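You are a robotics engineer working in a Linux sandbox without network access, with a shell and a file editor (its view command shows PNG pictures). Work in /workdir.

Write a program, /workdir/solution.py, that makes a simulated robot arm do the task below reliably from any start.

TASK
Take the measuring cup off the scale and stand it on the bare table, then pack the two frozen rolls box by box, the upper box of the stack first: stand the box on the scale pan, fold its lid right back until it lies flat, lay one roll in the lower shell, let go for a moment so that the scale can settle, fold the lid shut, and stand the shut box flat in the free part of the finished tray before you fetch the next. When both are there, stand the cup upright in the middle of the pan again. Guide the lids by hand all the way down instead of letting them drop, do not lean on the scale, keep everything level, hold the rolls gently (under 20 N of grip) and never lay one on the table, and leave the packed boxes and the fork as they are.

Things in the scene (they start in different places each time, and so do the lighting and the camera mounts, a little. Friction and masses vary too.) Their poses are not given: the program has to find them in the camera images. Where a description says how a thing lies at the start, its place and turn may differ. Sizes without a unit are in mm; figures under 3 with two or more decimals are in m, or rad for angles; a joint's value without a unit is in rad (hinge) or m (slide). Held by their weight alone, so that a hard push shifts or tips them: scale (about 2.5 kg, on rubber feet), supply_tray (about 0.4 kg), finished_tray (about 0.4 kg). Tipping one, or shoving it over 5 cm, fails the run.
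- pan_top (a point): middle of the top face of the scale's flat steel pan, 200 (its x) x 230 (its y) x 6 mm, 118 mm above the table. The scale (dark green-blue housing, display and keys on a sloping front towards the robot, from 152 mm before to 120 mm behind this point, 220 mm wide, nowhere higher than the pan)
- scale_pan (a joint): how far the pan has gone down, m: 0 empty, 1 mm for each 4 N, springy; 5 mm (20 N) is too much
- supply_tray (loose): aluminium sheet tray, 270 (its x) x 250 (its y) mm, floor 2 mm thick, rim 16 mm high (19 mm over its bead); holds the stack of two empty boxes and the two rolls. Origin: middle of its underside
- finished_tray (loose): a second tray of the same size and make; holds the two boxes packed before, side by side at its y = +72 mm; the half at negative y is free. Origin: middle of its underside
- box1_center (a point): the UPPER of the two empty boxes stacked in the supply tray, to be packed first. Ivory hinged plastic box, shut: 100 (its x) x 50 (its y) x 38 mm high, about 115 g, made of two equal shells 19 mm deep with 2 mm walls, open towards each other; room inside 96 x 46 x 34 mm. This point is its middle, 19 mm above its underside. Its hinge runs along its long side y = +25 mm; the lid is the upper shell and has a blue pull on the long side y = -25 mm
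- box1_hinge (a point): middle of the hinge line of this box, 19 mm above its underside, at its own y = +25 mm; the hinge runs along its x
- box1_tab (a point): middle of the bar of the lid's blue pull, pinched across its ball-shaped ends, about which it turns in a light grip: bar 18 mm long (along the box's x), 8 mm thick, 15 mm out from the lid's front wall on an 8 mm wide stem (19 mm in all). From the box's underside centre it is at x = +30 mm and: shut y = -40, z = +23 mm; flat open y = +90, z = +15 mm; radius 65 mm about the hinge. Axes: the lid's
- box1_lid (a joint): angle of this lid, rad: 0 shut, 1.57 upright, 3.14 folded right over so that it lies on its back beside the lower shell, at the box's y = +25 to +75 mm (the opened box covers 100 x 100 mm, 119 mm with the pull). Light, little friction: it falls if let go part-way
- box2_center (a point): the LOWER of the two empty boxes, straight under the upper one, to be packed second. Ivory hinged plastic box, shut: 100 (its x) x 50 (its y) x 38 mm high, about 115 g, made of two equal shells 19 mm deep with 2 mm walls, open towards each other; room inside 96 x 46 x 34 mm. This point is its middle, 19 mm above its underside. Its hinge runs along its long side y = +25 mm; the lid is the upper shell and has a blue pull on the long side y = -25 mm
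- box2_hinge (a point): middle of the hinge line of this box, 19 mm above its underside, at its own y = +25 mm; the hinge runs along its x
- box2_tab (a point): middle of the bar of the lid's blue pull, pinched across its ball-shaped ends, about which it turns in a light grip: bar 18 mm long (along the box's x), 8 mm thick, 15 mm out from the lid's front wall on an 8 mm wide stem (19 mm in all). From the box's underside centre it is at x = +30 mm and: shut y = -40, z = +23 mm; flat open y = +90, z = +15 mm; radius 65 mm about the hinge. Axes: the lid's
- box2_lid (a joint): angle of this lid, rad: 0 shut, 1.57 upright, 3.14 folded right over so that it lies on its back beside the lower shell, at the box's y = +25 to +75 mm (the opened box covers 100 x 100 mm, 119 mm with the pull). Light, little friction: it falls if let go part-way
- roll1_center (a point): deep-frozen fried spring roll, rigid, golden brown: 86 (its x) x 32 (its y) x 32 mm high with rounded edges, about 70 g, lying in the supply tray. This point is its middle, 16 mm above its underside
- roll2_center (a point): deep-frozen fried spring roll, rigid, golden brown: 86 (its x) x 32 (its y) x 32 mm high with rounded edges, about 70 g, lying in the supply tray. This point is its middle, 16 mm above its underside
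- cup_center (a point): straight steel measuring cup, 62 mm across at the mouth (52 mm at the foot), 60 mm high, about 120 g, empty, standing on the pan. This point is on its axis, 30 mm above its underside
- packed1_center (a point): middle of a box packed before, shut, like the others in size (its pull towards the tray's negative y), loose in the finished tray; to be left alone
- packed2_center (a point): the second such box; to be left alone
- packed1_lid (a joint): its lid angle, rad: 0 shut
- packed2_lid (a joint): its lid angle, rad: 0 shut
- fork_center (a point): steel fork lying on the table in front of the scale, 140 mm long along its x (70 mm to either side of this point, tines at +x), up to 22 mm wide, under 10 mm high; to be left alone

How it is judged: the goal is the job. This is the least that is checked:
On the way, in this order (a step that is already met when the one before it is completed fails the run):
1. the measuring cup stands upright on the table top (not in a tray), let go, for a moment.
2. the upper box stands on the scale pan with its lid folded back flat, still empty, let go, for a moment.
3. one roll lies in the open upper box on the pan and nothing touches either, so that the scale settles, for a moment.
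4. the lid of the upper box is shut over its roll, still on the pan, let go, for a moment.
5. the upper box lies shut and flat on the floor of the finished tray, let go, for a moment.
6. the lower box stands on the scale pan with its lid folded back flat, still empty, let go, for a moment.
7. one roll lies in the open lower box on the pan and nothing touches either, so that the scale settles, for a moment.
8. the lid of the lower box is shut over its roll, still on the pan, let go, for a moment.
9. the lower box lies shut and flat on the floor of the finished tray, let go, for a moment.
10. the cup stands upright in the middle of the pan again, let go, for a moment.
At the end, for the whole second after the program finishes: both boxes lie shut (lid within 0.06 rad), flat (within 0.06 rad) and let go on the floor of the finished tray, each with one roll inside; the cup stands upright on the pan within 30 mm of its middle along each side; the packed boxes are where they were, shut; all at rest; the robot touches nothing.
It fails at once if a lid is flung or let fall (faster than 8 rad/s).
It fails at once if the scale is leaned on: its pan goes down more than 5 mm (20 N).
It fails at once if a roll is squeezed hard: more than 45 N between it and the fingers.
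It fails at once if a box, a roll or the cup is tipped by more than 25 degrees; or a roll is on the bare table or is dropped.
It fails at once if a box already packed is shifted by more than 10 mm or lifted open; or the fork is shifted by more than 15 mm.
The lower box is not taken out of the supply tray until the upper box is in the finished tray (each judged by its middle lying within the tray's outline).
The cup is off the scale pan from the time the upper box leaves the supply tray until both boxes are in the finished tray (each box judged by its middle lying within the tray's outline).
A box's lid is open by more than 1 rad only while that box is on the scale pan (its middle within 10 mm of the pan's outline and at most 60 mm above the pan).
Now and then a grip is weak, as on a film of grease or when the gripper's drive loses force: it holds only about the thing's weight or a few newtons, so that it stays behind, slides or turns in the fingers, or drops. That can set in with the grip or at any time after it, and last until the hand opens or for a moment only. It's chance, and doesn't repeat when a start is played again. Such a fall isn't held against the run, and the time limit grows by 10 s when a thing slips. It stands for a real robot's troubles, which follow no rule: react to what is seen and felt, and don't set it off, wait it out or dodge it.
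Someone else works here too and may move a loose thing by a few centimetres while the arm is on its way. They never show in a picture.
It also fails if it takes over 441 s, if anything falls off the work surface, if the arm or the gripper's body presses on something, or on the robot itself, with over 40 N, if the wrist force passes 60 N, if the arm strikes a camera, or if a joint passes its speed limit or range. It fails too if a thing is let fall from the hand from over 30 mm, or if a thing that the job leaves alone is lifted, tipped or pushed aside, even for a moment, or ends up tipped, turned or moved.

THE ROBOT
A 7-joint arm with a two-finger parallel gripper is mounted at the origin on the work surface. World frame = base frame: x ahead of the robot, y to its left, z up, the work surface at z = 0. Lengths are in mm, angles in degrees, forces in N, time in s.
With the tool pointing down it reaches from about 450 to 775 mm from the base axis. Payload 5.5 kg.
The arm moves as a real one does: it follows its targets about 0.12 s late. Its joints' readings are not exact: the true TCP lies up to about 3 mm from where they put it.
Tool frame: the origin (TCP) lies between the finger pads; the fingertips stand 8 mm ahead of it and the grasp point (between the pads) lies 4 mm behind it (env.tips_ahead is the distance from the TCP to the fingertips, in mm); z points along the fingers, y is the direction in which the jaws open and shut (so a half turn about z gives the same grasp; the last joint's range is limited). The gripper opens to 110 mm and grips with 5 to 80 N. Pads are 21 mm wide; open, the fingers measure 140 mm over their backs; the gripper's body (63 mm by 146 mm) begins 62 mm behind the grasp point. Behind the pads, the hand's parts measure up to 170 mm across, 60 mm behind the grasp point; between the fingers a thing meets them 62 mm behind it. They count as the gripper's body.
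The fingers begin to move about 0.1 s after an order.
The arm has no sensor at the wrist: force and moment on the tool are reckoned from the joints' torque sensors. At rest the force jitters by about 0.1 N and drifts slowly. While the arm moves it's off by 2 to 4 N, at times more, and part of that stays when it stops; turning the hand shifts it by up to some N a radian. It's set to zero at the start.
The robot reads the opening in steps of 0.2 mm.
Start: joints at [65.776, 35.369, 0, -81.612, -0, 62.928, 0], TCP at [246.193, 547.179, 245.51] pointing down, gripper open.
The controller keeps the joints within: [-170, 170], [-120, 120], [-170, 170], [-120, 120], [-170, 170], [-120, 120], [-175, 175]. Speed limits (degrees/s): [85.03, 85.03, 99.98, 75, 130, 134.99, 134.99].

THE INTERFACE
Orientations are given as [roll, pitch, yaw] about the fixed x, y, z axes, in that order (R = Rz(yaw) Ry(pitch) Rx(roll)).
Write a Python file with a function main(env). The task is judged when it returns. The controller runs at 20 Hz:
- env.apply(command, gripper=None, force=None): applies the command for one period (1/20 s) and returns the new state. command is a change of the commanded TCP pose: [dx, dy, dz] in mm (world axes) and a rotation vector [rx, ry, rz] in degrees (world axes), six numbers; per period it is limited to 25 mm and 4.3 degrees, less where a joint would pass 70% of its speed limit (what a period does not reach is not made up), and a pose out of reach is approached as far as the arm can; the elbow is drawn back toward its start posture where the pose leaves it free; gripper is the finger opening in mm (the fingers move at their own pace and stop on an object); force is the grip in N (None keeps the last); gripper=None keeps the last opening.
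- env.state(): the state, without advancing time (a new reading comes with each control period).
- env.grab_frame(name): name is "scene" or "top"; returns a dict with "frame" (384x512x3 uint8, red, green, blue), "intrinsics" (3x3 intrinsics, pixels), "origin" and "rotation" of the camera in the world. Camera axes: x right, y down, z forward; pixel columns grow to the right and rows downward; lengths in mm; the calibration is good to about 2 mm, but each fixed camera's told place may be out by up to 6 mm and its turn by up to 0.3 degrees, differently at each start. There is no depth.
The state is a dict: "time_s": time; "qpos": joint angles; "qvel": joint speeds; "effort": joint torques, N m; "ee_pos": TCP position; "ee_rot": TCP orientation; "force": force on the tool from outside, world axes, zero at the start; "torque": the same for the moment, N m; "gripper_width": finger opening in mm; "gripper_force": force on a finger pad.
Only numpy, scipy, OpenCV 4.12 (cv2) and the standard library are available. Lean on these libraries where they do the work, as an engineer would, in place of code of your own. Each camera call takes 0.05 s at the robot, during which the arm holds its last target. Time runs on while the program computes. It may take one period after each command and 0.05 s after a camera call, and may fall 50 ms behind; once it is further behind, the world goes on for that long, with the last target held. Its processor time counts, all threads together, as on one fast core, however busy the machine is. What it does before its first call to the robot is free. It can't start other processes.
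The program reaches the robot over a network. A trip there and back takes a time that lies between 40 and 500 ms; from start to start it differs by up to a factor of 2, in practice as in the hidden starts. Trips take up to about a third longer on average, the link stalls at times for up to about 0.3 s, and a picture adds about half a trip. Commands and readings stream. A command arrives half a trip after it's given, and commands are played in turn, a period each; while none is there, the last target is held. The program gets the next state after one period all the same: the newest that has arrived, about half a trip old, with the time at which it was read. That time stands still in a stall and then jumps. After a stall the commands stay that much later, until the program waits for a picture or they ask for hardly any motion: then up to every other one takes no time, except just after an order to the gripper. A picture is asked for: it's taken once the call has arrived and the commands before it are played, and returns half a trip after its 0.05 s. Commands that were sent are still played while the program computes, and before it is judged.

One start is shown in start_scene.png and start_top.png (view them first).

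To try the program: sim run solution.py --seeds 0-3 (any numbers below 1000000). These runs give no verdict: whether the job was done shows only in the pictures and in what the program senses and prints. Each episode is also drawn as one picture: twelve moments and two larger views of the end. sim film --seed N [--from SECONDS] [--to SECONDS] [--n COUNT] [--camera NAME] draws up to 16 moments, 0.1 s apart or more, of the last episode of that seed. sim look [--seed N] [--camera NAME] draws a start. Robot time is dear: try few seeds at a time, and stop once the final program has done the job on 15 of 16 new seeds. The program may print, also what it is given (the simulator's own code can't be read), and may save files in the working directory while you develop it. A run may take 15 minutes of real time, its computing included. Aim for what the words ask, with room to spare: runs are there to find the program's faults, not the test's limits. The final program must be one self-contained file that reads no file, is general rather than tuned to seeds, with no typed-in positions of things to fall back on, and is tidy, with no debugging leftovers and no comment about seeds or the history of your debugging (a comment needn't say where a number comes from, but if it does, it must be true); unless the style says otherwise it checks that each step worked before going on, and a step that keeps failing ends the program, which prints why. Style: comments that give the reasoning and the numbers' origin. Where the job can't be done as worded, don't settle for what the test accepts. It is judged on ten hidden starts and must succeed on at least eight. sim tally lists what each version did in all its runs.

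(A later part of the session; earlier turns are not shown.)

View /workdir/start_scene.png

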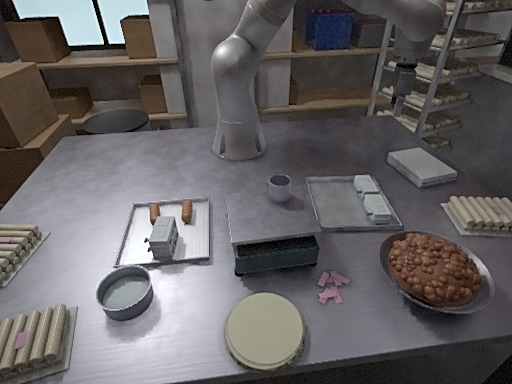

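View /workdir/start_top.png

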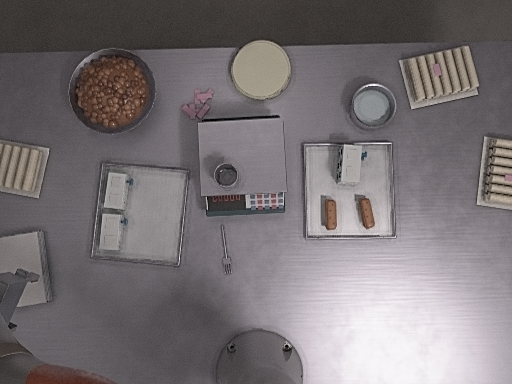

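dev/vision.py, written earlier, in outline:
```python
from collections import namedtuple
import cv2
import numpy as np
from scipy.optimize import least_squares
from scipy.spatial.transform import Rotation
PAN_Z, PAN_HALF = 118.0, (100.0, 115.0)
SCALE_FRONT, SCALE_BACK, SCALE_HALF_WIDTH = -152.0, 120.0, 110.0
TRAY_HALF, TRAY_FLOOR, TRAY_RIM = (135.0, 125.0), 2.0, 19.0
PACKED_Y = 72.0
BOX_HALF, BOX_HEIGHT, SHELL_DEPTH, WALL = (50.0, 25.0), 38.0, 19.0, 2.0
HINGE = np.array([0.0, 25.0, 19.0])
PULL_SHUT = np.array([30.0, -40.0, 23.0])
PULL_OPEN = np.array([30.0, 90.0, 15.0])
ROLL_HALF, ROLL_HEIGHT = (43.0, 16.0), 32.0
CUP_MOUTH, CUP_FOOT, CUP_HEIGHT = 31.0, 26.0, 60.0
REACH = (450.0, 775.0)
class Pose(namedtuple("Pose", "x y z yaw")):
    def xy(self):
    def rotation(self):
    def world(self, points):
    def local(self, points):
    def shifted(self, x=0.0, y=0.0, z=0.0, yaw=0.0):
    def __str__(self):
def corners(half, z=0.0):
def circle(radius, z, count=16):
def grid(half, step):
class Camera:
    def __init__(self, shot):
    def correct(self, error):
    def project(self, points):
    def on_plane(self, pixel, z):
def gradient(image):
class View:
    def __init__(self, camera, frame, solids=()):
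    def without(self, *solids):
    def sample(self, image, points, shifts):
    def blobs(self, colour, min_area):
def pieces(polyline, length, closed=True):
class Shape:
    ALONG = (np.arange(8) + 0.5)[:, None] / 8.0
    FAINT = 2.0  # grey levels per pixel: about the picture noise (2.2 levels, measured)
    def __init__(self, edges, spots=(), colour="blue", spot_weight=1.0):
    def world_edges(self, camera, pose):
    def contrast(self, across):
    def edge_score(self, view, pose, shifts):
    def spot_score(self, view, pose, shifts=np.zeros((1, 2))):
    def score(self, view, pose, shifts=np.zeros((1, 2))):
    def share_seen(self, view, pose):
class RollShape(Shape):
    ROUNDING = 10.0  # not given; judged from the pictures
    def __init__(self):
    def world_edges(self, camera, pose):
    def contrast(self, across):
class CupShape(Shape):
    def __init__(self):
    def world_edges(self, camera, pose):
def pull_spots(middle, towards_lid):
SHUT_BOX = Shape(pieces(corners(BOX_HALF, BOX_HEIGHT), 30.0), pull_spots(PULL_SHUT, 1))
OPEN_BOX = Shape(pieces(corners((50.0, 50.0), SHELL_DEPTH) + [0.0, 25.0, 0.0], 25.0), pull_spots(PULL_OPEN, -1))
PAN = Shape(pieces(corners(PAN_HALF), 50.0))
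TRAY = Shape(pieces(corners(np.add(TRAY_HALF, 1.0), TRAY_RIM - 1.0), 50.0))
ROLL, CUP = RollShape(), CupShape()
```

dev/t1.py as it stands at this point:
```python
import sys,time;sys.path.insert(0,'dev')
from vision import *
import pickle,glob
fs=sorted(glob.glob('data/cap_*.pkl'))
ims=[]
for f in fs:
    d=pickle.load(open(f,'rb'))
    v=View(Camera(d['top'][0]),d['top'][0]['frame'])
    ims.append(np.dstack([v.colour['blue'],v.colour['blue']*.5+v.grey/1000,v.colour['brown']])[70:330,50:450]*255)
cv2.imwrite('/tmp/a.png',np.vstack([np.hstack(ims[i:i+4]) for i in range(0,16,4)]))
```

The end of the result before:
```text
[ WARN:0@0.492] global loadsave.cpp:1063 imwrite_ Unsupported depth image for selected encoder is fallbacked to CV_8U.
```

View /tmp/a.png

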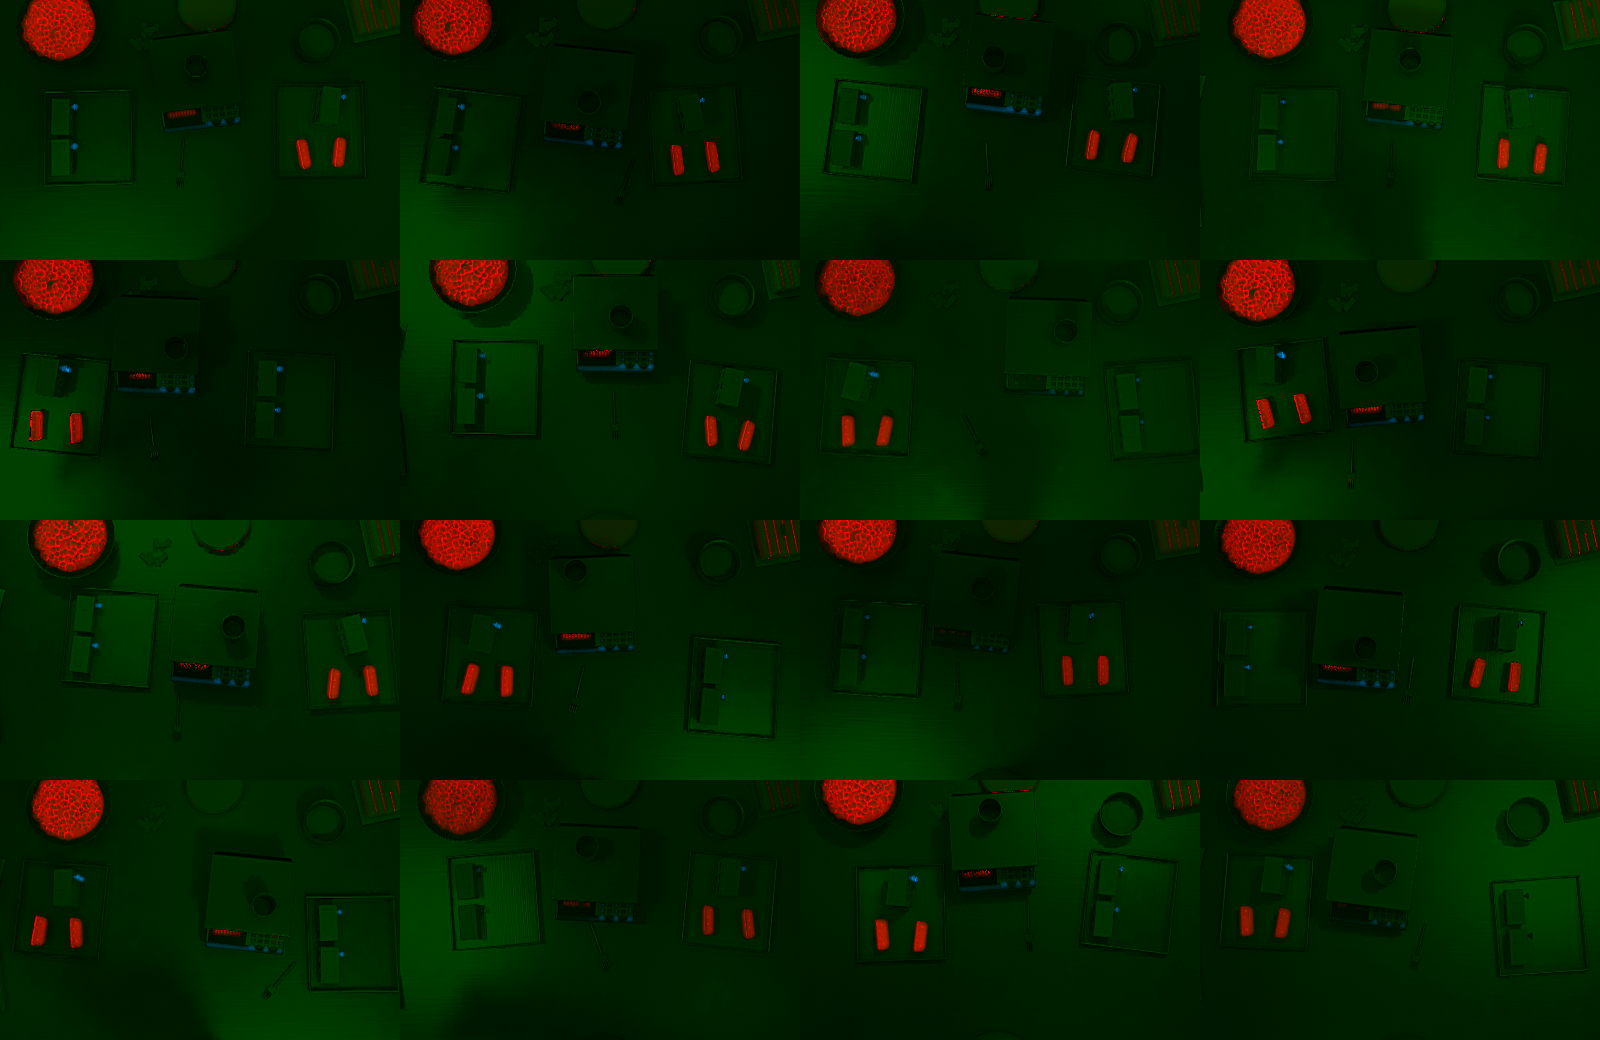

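```bash
cd /workdir; cat >> dev/vision.py <<'E'


def find_rectangles(view, half, z, count):
    """Rough poses of the `count` clearest separate level rectangles of a size within the arm's reach.

    The same score as Shape's, but by box filters on the rectified picture, quick enough for the whole table.
    """
    cell, found = 3.0, []
    x, y = np.meshgrid(np.arange(-100.0, 950.0, cell), np.arange(-950.0, 950.0, cell), indexing="ij")
    x, y = x.astype(np.float32), y.astype(np.float32)
    centre_radius = np.hypot(x, y)
    reachable = (centre_radius > REACH[0] - 50.0) & (centre_radius < REACH[1])
    nx, ny, piece = (round(length / cell) for length in (*half, 50.0))
    for yaw in np.arange(-30.0, 30.1, 1.0):
        frame = Pose(0.0, 0.0, z, yaw)
        origin = frame.world([x[0, 0], y[0, 0], 0.0]) - view.camera.origin
        to_pixels = view.camera.matrix @ np.column_stack([frame.rotation[:, 1] * cell, frame.rotation[:, 0] * cell, origin])
        flat = cv2.warpPerspective(view.grey, to_pixels, x.shape[::-1], flags=cv2.INTER_LINEAR | cv2.WARP_INVERSE_MAP,
                                   borderMode=cv2.BORDER_REPLICATE)
        sides = []
        for order, short, long in (((0, 1), (piece, 1), (2 * ny - piece, 1)), ((1, 0), (1, piece), (1, 2 * nx - piece))):
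            across = np.abs(cv2.blur(cv2.Sobel(flat, cv2.CV_32F, *order, scale=0.125), short))
            sides.append(cv2.blur(cv2.log(1.0 + across / Shape.FAINT), long))
        four = [np.roll(sides[0], nx, 0), np.roll(sides[0], -nx, 0), np.roll(sides[1], ny, 1), np.roll(sides[1], -ny, 1)]
        score = sum(np.sqrt(np.abs(side)) for side in four) * reachable  # the root asks for all four sides
        for _ in range(count):
            i, j = np.unravel_index(score.argmax(), score.shape)
            found.append((score[i, j], frame.shifted(x[i, j], y[i, j])))
            score[max(i - nx, 0):i + nx, max(j - ny, 0):j + ny] = 0.0
    best = []
    for _, pose in sorted(found, reverse=True):
        if all(np.linalg.norm(pose.xy - other.xy) > min(half) for other in best):
            best.append(pose)
    return best[:count]
E
cat > dev/t1.py <<'E'
import sys,time;sys.path.insert(0,'dev')
from vision import *
import pickle,glob
cv2.setNumThreads(1)
fs=sorted(glob.glob('data/cap_*.pkl'))
for f in fs:
    d=pickle.load(open(f,'rb'))
    v,s=[View(Camera(d[c][0]),d[c][0]['frame']) for c in('top','scene')]
    t=time.time()
    ps=find_rectangles(v,PAN_HALF,PAN_Z,3);ts=find_rectangles(v,np.add(TRAY_HALF,1),18,3)
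    print(f[-8:],round(time.time()-t,2))
    for sh,L in((PAN,ps),(TRAY,[p._replace(z=0) for p in ts])):
      for p in L:
        a,sa=fit(sh,[v],p,4,1);b,sb=fit(sh,[s],a,15,1)
        print('  ',a,'%.2f %.2f'%(sa,sb),np.round(np.subtract(b,a),1))
E
python3 dev/t1.py
```

```text
8646.pkl 0.54
   (640.1, 28.1, 118.0; 6.1 deg) 1.77 2.25 [ 10.6 -10.3   0.    0.9]
   (447.1, 297.2, 118.0; 0.3 deg) 1.86 0.69 [-18.9 -18.6   0.   -3.6]
   (453.3, -303.4, 118.0; -1.1 deg) 1.60 0.69 [11.7 18.1  0.   1.6]
   (479.0, 319.6, 0.0; 0.7 deg) 2.23 2.68 [ 9.2  9.7  0.  -0.7]
   (477.1, -335.0, 0.0; -1.2 deg) 1.80 1.89 [16.1 -1.1  0.   0. ]
   (474.5, 495.5, 0.0; 2.2 deg) 1.46 1.40 [13.3 -7.5  0.  -1.2]
8616.pkl 0.53
   (598.5, 33.6, 118.0; -6.9 deg) 1.96 1.60 [-12.5  -0.6   0.    0.8]
   (445.9, 338.7, 118.0; -7.6 deg) 1.78 0.92 [ -9.2 -19.4   0.   -0.2]
   (315.3, 651.7, 118.0; 8.4 deg) 1.27 0.94 [ 18.6 -15.6   0.    1.9]
   (470.4, 367.5, 0.0; -7.2 deg) 2.19 2.44 [-13.9   3.6   0.   -0.2]
   (473.5, -264.3, 0.0; 3.3 deg) 1.46 1.70 [-5.6 -1.9  0.  -0.1]
   (587.6, 40.4, 0.0; -6.8 deg) 1.64 1.09 [-16.7   7.2   0.   -1.4]
5594.pkl 0.5
   (462.9, 339.7, 118.0; -4.8 deg) 2.34 0.75 [ 7.5 12.8  0.   0.4]
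   (572.9, 330.8, 118.0; -4.7 deg) 1.91 1.54 [  6.4 -19.4   0.    0.9]
   (692.8, -16.4, 118.0; -5.4 deg) 1.88 1.48 [ 4.2  1.7  0.  -0.9]
   (485.4, 366.2, 0.0; -4.8 deg) 2.98 2.29 [-7.2 -1.4  0.   0.4]
   (509.2, -329.6, 0.0; -6.3 deg) 1.99 1.66 [ 0.6 -1.9  0.   1.4]
   (698.3, -18.3, 0.0; -5.3 deg) 1.66 0.98 [-8.6 -9.7  0.  -2.3]
1094.pkl 0.45
   (652.0, -2.3, 118.0; -6.2 deg) 2.30 2.25 [0.3 1.1 0.  0.4]
   (502.9, -308.2, 118.0; -4.8 deg) 1.90 0.87 [15.  18.3  0.  -0.7]
   (454.3, 283.3, 118.0; -0.3 deg) 1.42 0.82 [  1.1 -10.3   0.   -3.4]
   (488.3, -335.9, 0.0; -5.0 deg) 2.25 2.56 [-1.4 -0.3  0.   0.9]
   (647.5, 1.2, 0.0; -5.9 deg) 1.95 1.28 [-5.8  6.7  0.   0.3]
   (479.6, 327.6, 0.0; 1.5 deg) 1.74 1.64 [ 0.6  9.2  0.  -1.6]
7512.pkl 0.45
   (424.0, 373.9, 118.0; -6.7 deg) 2.13 1.09 [-4.2 16.1  0.  -0.6]
   (621.7, 122.8, 118.0; -3.6 deg) 1.83 1.85 [ 1.4 -5.   0.   1.7]
   (423.4, -230.8, 118.0; -3.9 deg) 1.65 0.73 [15.6 18.6  0.   0.2]
   (447.8, 403.1, 0.0; -6.7 deg) 2.53 1.68 [ 1.4 -3.6  0.  -0.2]
   (453.6, -254.5, 0.0; -3.8 deg) 1.87 1.97 [-7.2 -0.6  0.   0.7]
   (622.0, 134.2, 0.0; -3.1 deg) 1.58 1.23 [-14.7  -1.9   0.   -2.9]
2433.pkl 0.46
   (673.7, -8.2, 118.0; 1.5 deg) 2.36 1.60 [ 9.7  4.2  0.  -0.2]
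   (441.5, 309.6, 118.0; 1.1 deg) 2.14 0.62 [-9.7 16.1  0.  -0.2]
   (391.0, -315.9, 118.0; -5.0 deg) 1.73 0.49 [ 2.2 10.   0.   3.6]
   (472.2, 335.7, 0.0; 0.8 deg) 2.83 2.55 [-1.7 -1.1  0.  -0.4]
   (422.9, -346.5, 0.0; -4.8 deg) 2.17 1.71 [-0.8  9.4  0.   0.1]
   (676.3, -9.5, 0.0; 0.8 deg) 1.89 1.17 [-15.3  11.9   0.    1. ]
6027.pkl 0.51
   (629.4, -128.2, 118.0; -0.9 deg) 2.13 2.20 [ 2.2  1.7  0.  -0.7]
   (432.5, -403.9, 118.0; 4.6 deg) 1.54 0.76 [ 13.6 -15.6   0.   -1. ]
   (416.7, 348.0, 118.0; -1.9 deg) 1.60 0.91 [ 0.3 18.3  0.   1.6]
   (442.1, 377.8, 0.0; -2.2 deg) 1.97 2.20 [ 3.1 -5.8  0.   0.1]
   (441.5, -428.9, 0.0; 4.9 deg) 1.96 2.04 [ 5.3 -2.8  0.   0.4]
   (630.0, -138.1, 0.0; -1.2 deg) 1.69 1.25 [-5.6  4.4  0.  -2.9]
0089.pkl 0.57
   (552.4, 61.6, 118.0; 3.7 deg) 2.28 1.87 [ 2.2  0.8  0.  -0.3]
   (504.4, 316.7, 118.0; 5.5 deg) 1.71 0.78 [0.3 7.5 0.  3.4]
   (419.8, -243.0, 118.0; -6.2 deg) 1.43 0.65 [  3.9 -18.9   0.    0.3]
   (507.0, 343.5, 0.0; 5.2 deg) 2.35 2.25 [-6.4  5.   0.  -1.1]
   (435.1, -265.7, 0.0; -5.9 deg) 1.57 2.01 [ 0.3 -7.2  0.   0.3]
   (538.2, 64.4, 0.0; 3.8 deg) 1.92 1.38 [-15.6  17.5   0.   -0.2]
5328.pkl 0.55
   (541.8, -10.7, 118.0; -3.4 deg) 2.63 1.47 [2.8 0.8 0.  0.6]
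   (482.8, 257.3, 118.0; -2.7 deg) 1.95 0.63 [16.1 -4.4  0.  -3. ]
   (475.7, -365.9, 118.0; 4.7 deg) 1.58 0.50 [ 2.8 -0.3  0.   1.4]
   (518.5, 278.5, 0.0; -3.1 deg) 2.33 2.11 [-5.   5.   0.   0.5]
   (458.0, -393.1, 0.0; 4.7 deg) 1.87 1.83 [10.8 -0.8  0.  -0.6]
   (539.7, -10.3, 0.0; -3.3 deg) 1.90 1.05 [-10.   -3.3   0.   -1.5]
5280.pkl 0.53
   (628.2, 16.8, 118.0; 3.7 deg) 2.20 1.39 [17.2 10.6  0.  -0.3]
   (417.3, -360.1, 118.0; -3.3 deg) 1.90 0.83 [-2.2 -8.3  0.   0.6]
   (441.5, 284.6, 118.0; -1.5 deg) 1.57 0.56 [ -4.4 -17.8   0.    2.3]
   (391.5, -380.5, 0.0; -3.3 deg) 2.59 2.37 [ 9.4 -8.9  0.  -0.3]
   (471.4, 307.6, 0.0; -1.7 deg) 1.79 2.06 [ 4.2 -5.8  0.   0.1]
   (629.0, 15.9, 0.0; 3.9 deg) 1.70 0.97 [-13.9  17.2   0.    0.2]
9877.pkl 0.49
   (610.5, 71.6, 118.0; -5.2 deg) 1.78 2.18 [3.1 5.6 0.  0.8]
   (452.1, -215.7, 118.0; 4.1 deg) 1.60 0.45 [9.4 5.6 0.  0.7]
   (434.5, 308.7, 118.0; -2.5 deg) 1.59 0.90 [ 12.2 -13.9   0.   -2.6]
   (463.5, 359.4, 0.0; -2.3 deg) 1.93 2.08 [ 1.1  0.3  0.  -0.3]
   (482.3, -245.5, 0.0; 4.5 deg) 1.68 1.66 [-1.9 10.6  0.   0.4]
   (599.9, 84.1, 0.0; -5.1 deg) 1.64 1.10 [-1.4  3.1  0.   2.7]
7450.pkl 0.5
   (537.8, 115.1, 118.0; -4.5 deg) 2.45 1.30 [17.5 -4.2  0.  -0.8]
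   (455.7, -251.1, 118.0; -5.6 deg) 2.28 0.69 [-6.4 14.7  0.  -1.3]
   (555.5, -261.3, 118.0; -5.5 deg) 1.79 0.88 [13.6 11.9  0.  -0.4]
   (474.0, -276.3, 0.0; -5.3 deg) 2.71 2.25 [15.6 -3.1  0.  -0.3]
   (522.1, 127.0, 0.0; -4.8 deg) 1.99 1.47 [18.6  8.6  0.  -1.4]
   (473.8, 376.6, 0.0; -0.1 deg) 1.72 1.47 [ 2.2  0.8  0.  -1.7]
2691.pkl 0.5
   (520.0, -114.3, 118.0; -6.5 deg) 2.57 2.41 [ 5.3 -2.8  0.   0.3]
   (367.4, -375.1, 118.0; 0.5 deg) 1.95 0.87 [ 12.2 -16.7   0.   -3.6]
   (511.1, 393.4, 118.0; -5.1 deg) 1.38 1.01 [ 17.5 -18.6   0.   -0.4]
   (391.7, -403.4, 0.0; 0.6 deg) 2.63 2.85 [ 3.1 -3.3  0.  -0.2]
   (504.2, -120.6, 0.0; -6.3 deg) 2.33 1.54 [ -4.7 -11.9   0.   -0.7]
   (501.0, 426.2, 0.0; -5.3 deg) 1.71 1.91 [-7.5  6.7  0.  -0.2]
1364.pkl 0.49
   (491.8, 296.4, 118.0; 4.3 deg) 2.33 0.66 [17.5 16.9  0.   1.7]
   (605.2, 24.3, 118.0; -3.1 deg) 2.10 1.68 [ 4.7 -1.9  0.  -0.3]
   (507.3, -331.7, 118.0; -6.7 deg) 1.72 0.58 [ 3.9 13.6  0.   0.8]
   (515.0, 323.2, 0.0; 4.3 deg) 2.79 2.15 [  2.5 -15.6   0.    0. ]
   (502.7, -359.3, 0.0; -6.9 deg) 2.03 1.77 [ 2.5  2.5  0.  -0.4]
   (603.5, 28.3, 0.0; -3.8 deg) 1.64 1.15 [5.6 9.2 0.  0.1]
9713.pkl 0.53
   (671.9, 27.9, 118.0; 5.1 deg) 2.66 1.25 [ 9.2  1.7  0.  -0.8]
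   (466.6, -331.4, 118.0; -6.0 deg) 1.92 0.58 [10.8 -8.1  0.  -3.4]
   (423.2, 272.9, 118.0; 2.9 deg) 1.77 0.57 [-3.9 -1.7  0.   2.9]
   (498.2, -360.6, 0.0; -6.1 deg) 2.61 2.01 [ 5.8 -5.3  0.   0.6]
   (674.2, 28.5, 0.0; 5.0 deg) 2.06 1.15 [-18.6  14.7   0.   -2.1]
   (441.9, 297.0, 0.0; 2.9 deg) 2.12 1.57 [ 6.4 -6.1  0.   0.3]
6583.pkl 0.53
   (580.8, 103.5, 118.0; -6.6 deg) 2.42 1.59 [13.9 -2.5  0.   0.1]
   (455.9, -340.1, 118.0; 4.8 deg) 2.19 0.68 [-5.8 11.7  0.   1.8]
   (506.7, 379.8, 118.0; -2.0 deg) 1.76 0.82 [11.7 -7.2  0.   1.1]
   (440.3, -362.9, 0.0; 4.9 deg) 2.67 2.42 [-0.6 -9.4  0.  -0.5]
   (490.7, 413.1, 0.0; -2.2 deg) 2.01 1.55 [ 9.7 -5.3  0.   1.9]
   (570.3, 112.4, 0.0; -7.3 deg) 1.70 1.24 [4.2 5.3 0.  1.5]
```

```bash
cd /workdir; cat >> dev/vision.py <<'E'


def scale_solid(pan):
    outline = [[x, y, z] for x in (SCALE_FRONT + 50.0, SCALE_BACK - 20.0) for y in (-PAN_HALF[1], PAN_HALF[1]) for z in (-PAN_Z, 0.0)]
    return pan.world(outline)


class Calibration:
    """Corrects both cameras from things they both see, and from things the hand has put at known places."""
    PRIOR = np.array([3.5, 3.5, 3.5, 0.17, 0.17, 0.17])  # spread of an even +-6 mm and +-0.3 degrees

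    def __init__(self, cameras):
        self.cameras, self.ties, self.anchors = cameras, [], []
        self.errors = np.zeros(12)

    def tie(self, poses, height, sigma):
        """The same thing, fitted in each camera by itself."""
        pixels = [c.project(p.world([0.0, 0.0, height])) for c, p in zip(self.cameras, poses)]
        self.ties.append((pixels, poses[0].z + height, sigma))

    def anchor(self, camera, seen, known, height, axes, sigma):
        """A thing's true place is known along the given level unit vectors."""
        self.anchors.append((camera, camera.project(seen.world([0.0, 0.0, height])), known.xy, seen.z + height,
                             np.atleast_2d(axes), sigma))

    def residuals(self, errors):
        for camera, error in zip(self.cameras, errors.reshape(2, 6)):
            camera.correct(error)
        out = [errors / np.tile(self.PRIOR, 2)]
        for pixels, z, sigma in self.ties:
            first, second = (c.on_plane(p, z)[:2] for c, p in zip(self.cameras, pixels))
            out.append((first - second) / sigma)
        for camera, pixel, known, z, axes, sigma in self.anchors:
            out.append(axes @ (camera.on_plane(pixel, z)[:2] - known) / sigma)
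        return np.concatenate(out)

    def solve(self):
        self.errors = least_squares(self.residuals, self.errors, loss="soft_l1", f_scale=1.5,
                                    x_scale=np.tile(self.PRIOR, 2), ftol=1e-4).x
        return self.residuals(self.errors)
E
cat > dev/t1.py <<'E'
import sys,time;sys.path.insert(0,'dev')
from vision import *
import pickle,glob
cv2.setNumThreads(1)
np.set_printoptions(precision=1,suppress=True,linewidth=200)
fs=sorted(glob.glob('data/cap_*.pkl'))
def draw(v,items,c,half=45,k=4):
    px=v.camera.project(c);o=np.round(px).astype(int)-half
    im=cv2.resize(cv2.getRectSubPix(v.frame[...,::-1].copy(),(2*half+1,)*2,tuple(map(float,o+half))),None,fx=k,fy=k,interpolation=cv2.INTER_CUBIC)
    for sh,p in items:
        for e in sh.world_edges(v.camera,p):
            for q in (v.camera.project(e)-o+.5)*k-.5: cv2.circle(im,tuple(np.round(q*16).astype(int)),16,(0,255,0),-1,cv2.LINE_AA,4)
    return im
if __name__=='__main__':
  out=[]
  for f in fs:
    d=pickle.load(open(f,'rb'))
    V=v,s=[View(Camera(d[c][0]),(d[c][0]['frame'].astype('f4')+d[c][1]['frame'])/2) for c in('top','scene')]
    for w in V:w.frame=w.frame.astype('u1')
    t=time.time()
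    cal=Calibration([v.camera,s.camera])
    def both(sh,p,r,r2,tr=1):
        a,sa=fit(sh,[v],p,r,tr);b,sb=fit(sh,[s],a,r2,0);return (a,b),sa+sb
    P,_=max([both(PAN,p,4,18) for p in find_rectangles(v,PAN_HALF,PAN_Z,4)],key=lambda r:r[1])
    ts=[both(TRAY,p._replace(z=0),4,18)[0] for p in find_rectangles(v,np.add(TRAY_HALF,1),18,4) if np.linalg.norm(p.xy-P[0].xy)>200][:2]
    cal.tie(P,0,4)
    for q in ts:cal.tie(q,18,4)
    cal.solve()
    pan=fit(PAN,V,P[0],10,1)[0];ts=[fit(TRAY,V,q[0],10,1)[0] for q in ts]
    br=lambda p:v.sample(v.colour['brown'],p.world(np.c_[grid(115,5),np.full(47*47,18)]),np.zeros((1,2))).mean()
    fin,sup=sorted(ts,key=br)
    box,sc=fit(SHUT_BOX,V,sup.shifted(z=40),100,30)
    pk=[fit(SHUT_BOX,V,fin.shifted(x,72,2),20,8) for x in(-58,58)]
    cup,scc=fit(CUP,V,pan,100,0)
    for b in [box]+[p[0] for p in pk]: cal.tie([fit(SHUT_BOX,[w],b,5,2)[0] for w in V],38,1)
    cal.tie([fit(CUP,[w],cup,5,0)[0] for w in V],60,1.5)
    r=cal.solve()
    box,sc=fit(SHUT_BOX,V,box,8,3);pk=[fit(SHUT_BOX,V,p[0],8,3) for p in pk];cup,scc=fit(CUP,V,cup,8,0)
    pan=fit(PAN,V,pan,8,1)[0];fin,sup=[fit(TRAY,V,q,8,1)[0] for q in (fin,sup)]
    rolls=[]
    for px,a in v.blobs('brown',150):
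        p=v.camera.on_plane(px,18)
        if np.all(abs(sup.local(p)[:2])<130): rolls.append(fit(ROLL,[v],Pose(p[0],p[1],2,0),5,40))
    print(f[-8:],'%.1f'%(time.time()-t),r[12:18]*4,r[18:],'\n   box',sup.local(box[:3]),'%.1f %.2f'%(box.yaw-sup.yaw,sc),[(fin.local(p[:3])[:2],round(p.yaw-fin.yaw,1).item(),round(q,2)) for p,q in pk],'cup',pan.local(cup[:3]),round(scc,2))
    print('   rolls',[(sup.local(p[:3])[:2],round(p.yaw-sup.yaw).__int__(),round(q,2),np.subtract(fit(ROLL,[s],p,5,5)[0],p)) for p,q in rolls],'gaps',[round(min(abs(pan.local(q.world(corners(TRAY_HALF)))[:,1]))-115) for q in(sup,fin)])
    items=[(PAN,pan),(TRAY,fin),(TRAY,sup),(SHUT_BOX,box),(CUP,cup)]+[(SHUT_BOX,p[0]) for p in pk]+[(ROLL,p[0]) for p in rolls]
    out.append(np.hstack([draw(w,items,c[:3],50,3) for c in(pan,sup,fin) for w in V]))
  cv2.imwrite('/tmp/a.png',np.vstack(out[:4]));cv2.imwrite('/tmp/b.png',np.vstack(out[8:12]))
E
python3 dev/t1.py
```

View /tmp/b.png

```text
8646.pkl 1.1 [  1.2   1.    3.2 -20.1  -4.   -8. ] [ 0.4  0.3  0.3  0.  -0.1  0.1 -3.   0.7] 
   box [ 69.4 -10.   40. ] -7.0 2.97 [(array([-58.1,  80.9]), 0.3, 3.03), (array([56.7, 80.4]), -1.4, 3.14)] cup [-1.3 -4.   0. ] 1.96
   rolls [(array([-58.6, -49.7]), -8, 2.42, array([-5.3,  1.4,  0. ,  2.4])), (array([-63.2,  52.5]), 10, 2.52, array([-1.4,  0.8,  0. ,  2.4]))] gaps [83, 68]
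8616.pkl 1.0 [-1.9 -0.2 -2.8  0.  -7.5 -2. ] [ 0.1  0.5 -0.3 -0.6  0.9  0.5  0.2 -0.3] 
   box [61.7 14.6 40. ] 7.1 2.82 [(array([-58.6,  72.7]), -1.4, 2.64), (array([57.8, 71.7]), 0.0, 2.86)] cup [-48.8 -11.1   0. ] 1.61
   rolls [] gaps [49, 76]
5594.pkl 1.0 [-7.7  9.1 -2.  -6.8 22.5  0.5] [ 0.9 -5.1 -0.   5.1 -7.7  0.4  2.7 -0.4] 
   box [69.4 -3.5 40. ] 10.3 2.62 [(array([-39.9,  90.8]), 12.1, 0.85), (array([83.2, 93.5]), -8.4, 1.24)] cup [-27.   59.9   0. ] 1.57
   rolls [(array([-53.9, -54.1]), -10, 2.17, array([-6.1,  6.7,  0. ,  5.6]))] gaps [407, 95]
1094.pkl 1.0 [-1.1 -0.6  2.4 -3.4 -4.9 -2.5] [-0.7  0.6  1.4  0.4 -0.7 -0.3  0.4 -0.5] 
   box [66.2 29.5 40. ] 12.8 2.59 [(array([-57.6,  70.8]), 2.1, 2.89), (array([59.5, 70.1]), 0.6, 2.59)] cup [14.5  0.1  0. ] 2.28
   rolls [(array([-60.9,  54.3]), 1, 2.56, array([-0.3,  1.9,  0. ,  7.3])), (array([-65.4, -51.2]), -4, 2.42, array([-1.7,  2.8,  0. ,  4.5]))] gaps [103, 60]
7512.pkl 1.0 [-0.1  3.6 -1.2  0.1  8.7 -2.9] [ 0.5  0.1 -0.6  0.7  0.6  0.1 -1.4 -3.4] 
   box [68.1 25.1 40. ] -0.7 2.95 [(array([-57. ,  75.4]), 0.0, 3.11), (array([59.6, 74. ]), 2.0, 3.16)] cup [-47.2 -57.4   0. ] 1.67
   rolls [(array([-67.8,  56.5]), 5, 2.5, array([-8.3,  2.8,  0. , -6.2])), (array([-62.1, -54.7]), 10, 2.56, array([-5. ,  2.2,  0. , -5.2]))] gaps [25, 139]
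2433.pkl 1.0 [-8.1 -0.8  4.   3.8  3.9 -4.5] [-0.5  0.1  0.   0.3 -0.5 -0.4  1.9  0. ] 
   box [63.1 18.8 40. ] -6.9 2.78 [(array([-54.4,  73.1]), -0.3, 3.3), (array([62.7, 71.4]), -1.1, 3.01)] cup [-24.9 -15.5   0. ] 1.82
   rolls [(array([-62.6,  49.2]), 9, 2.37, array([0. , 1.4, 0. , 1.7])), (array([-65.4, -51.5]), -10, 2.21, array([-4.2,  0.8,  0. ,  0. ]))] gaps [81, 104]
6027.pkl 1.0 [-0.7  1.4 -0.7  9.1 -1.3  5.2] [ 0.1 -0.3  0.2  0.  -0.1 -0.1 -0.3 -0.6] 
   box [66.4 20.5 40. ] -9.6 2.77 [(array([-60. ,  74.4]), -0.3, 2.88), (array([58.2, 73.4]), 1.7, 2.96)] cup [  9.5 -36.8   0. ] 2.16
   rolls [(array([-72.2,  48.3]), 6, 2.45, array([-5. , -0.6,  0. , -9. ])), (array([-67., -56.]), -8, 2.38, array([-3.9,  1.7,  0. , -2.8]))] gaps [261, 56]
0089.pkl 0.9 [-11.    0.7  -3.9  -2.9  -7.2   7.5] [ 2.5  0.4  0.1 -1.   0.4  1.3 -2.4 -2.1] 
   box [71.3 28.9 40. ] -6.9 3.24 [(array([-64.9,  71. ]), 0.6, 2.67), (array([53.2, 71. ]), -0.8, 3.0)] cup [-11.3  32.7   0. ] 1.67
   rolls [(array([-56.9, -46.7]), 9, 2.55, array([-5.3,  0.3,  0. , -3.1])), (array([-59.2,  60.4]), 10, 2.66, array([-8.1, -2.8,  0. , -6.6]))] gaps [40, 66]
5328.pkl 1.0 [  3.9   2.5   3.    1.2 -21.3   3.5] [ 0.4 -0.8  0.3 -0.3 -1.2 -0.1  0.4  1.6] 
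   box [66.2  2.6 40. ] 10.5 3.21 [(array([-58.8,  81. ]), -1.6, 3.25), (array([56.4, 81.8]), -0.7, 3.27)] cup [ -3.5 -49.2   0. ] 1.96
   rolls [(array([-60.8, -52.4]), 4, 2.26, array([-4.7, -1.1,  0. ,  2.1])), (array([-65.2,  51.4]), -10, 2.33, array([1.4, 3.3, 0. , 4.9]))] gaps [132, 47]
5280.pkl 0.9 [-11.7  -9.4  -1.8  13.4   3.9   3.7] [-0.6  0.4  0.2 -0.2 -0.2 -0.1  1.9 -0.8] 
   box [52.1 16.9 40. ] -4.6 2.32 [(array([-60.6,  72. ]), -1.3, 2.57), (array([55.5, 70.3]), 0.1, 2.83)] cup [54.1 44.7  0. ] 1.72
   rolls [(array([-76.2,  48.3]), -11, 2.52, array([ -5.6,   0.6,   0. , -11.8])), (array([-77.4, -55.1]), 3, 2.61, array([-1.7,  3.6,  0. , -3.5]))] gaps [47, 139]
9877.pkl 1.0 [ 0.7 -2.  -0.   3.8  6.  -4.7] [-0.1  0.3  0.3 -0.4  0.3  0.4 -3.4 -0.3] 
   box [69.2 12.8 40. ] -8.5 2.43 [(array([-59.4,  70.4]), 1.3, 2.45), (array([56.3, 70.6]), -0.5, 2.21)] cup [  4.2 -23.1   0. ] 1.52
   rolls [(array([-63.1, -64.4]), -2, 2.28, array([-0.6,  2.2,  0. ,  4.5]))] gaps [58, 23]
7450.pkl 1.0 [-9.8  0.1 -7.4  1.   4.5 -8.9] [-0.1 -0.1 -0.8  0.9  0.2 -0.2  3.8 -0.2] 
   box [65.5 -5.5 40. ] -0.1 2.91 [(array([-53.3,  82.2]), 0.9, 2.53), (array([62.9, 77.2]), -3.7, 2.36)] cup [-53.3 -23.7   0. ] 1.57
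   rolls [(array([-54.,  56.]), -10, 2.32, array([2.2, 2.5, 0. , 8. ])), (array([-54.2, -50.1]), -2, 2.32, array([-4.2,  0.8,  0. ,  6.9]))] gaps [153, 14]
2691.pkl 0.9 [-1.2 -0.5  1.4  0.1 11.4 -9.7] [-0.3 -0.  -0.6  0.   1.6 -0.2 -1.4  1.2] 
   box [ 58.1 -14.5  40. ] 5.5 2.97 [(array([-61.6,  66.3]), -0.7, 2.89), (array([57.5, 65.5]), 0.5, 3.15)] cup [-26.3 -29.    0. ] 2.47
   rolls [(array([-69.4,  60.9]), -3, 2.5, array([-9.4,  4.7,  0. ,  1.4])), (array([-66.6, -47.1]), 9, 2.52, array([-3.6,  3.1,  0. , -2.1]))] gaps [292, 47]
1364.pkl 0.9 [-8.   0.2 -5.6 12.7 -6.9 -4.6] [ 1.2  0.4  0.9 -0.   0.   0.3 -2.7 -2.4] 
   box [65.6 24.  40. ] 0.0 2.53 [(array([-53.2,  73. ]), 1.2, 3.01), (array([63.2, 73.9]), 1.2, 2.92)] cup [30.8 22.2  0. ] 1.67
   rolls [] gaps [139, 37]
9713.pkl 1.0 [-8.2 -2.9 -0.8  3.6 -5.   5. ] [ 0.5 -0.5 -1.3 -0.1  1.2  0.1  0.3  0.4] 
   box [67.5 -6.8 40. ] -6.1 2.85 [(array([-57.8,  69.6]), 2.0, 3.14), (array([60.6, 70.6]), 2.0, 2.93)] cup [37.9  6.   0. ] 2.05
   rolls [(array([-61.3,  51.3]), 4, 2.53, array([-7.5,  3.6,  0. , -2.4])), (array([-69.6, -56.8]), -7, 2.57, array([-0.6,  1.1,  0. , -3.8]))] gaps [36, 108]
6583.pkl 0.9 [-10.8   0.9   2.2  10.8  -6.7   3.5] [ 0.3  0.2  0.1 -1.6 -0.3  0.6  0.8 -0.4] 
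   box [ 75.2 -28.8  40. ] -1.3 3.01 [(array([-54.8,  69.3]), -3.2, 2.66), (array([58.3, 70.5]), -0.1, 2.99)] cup [-13.2 -37.6   0. ] 1.93
   rolls [] gaps [52, 225]
```

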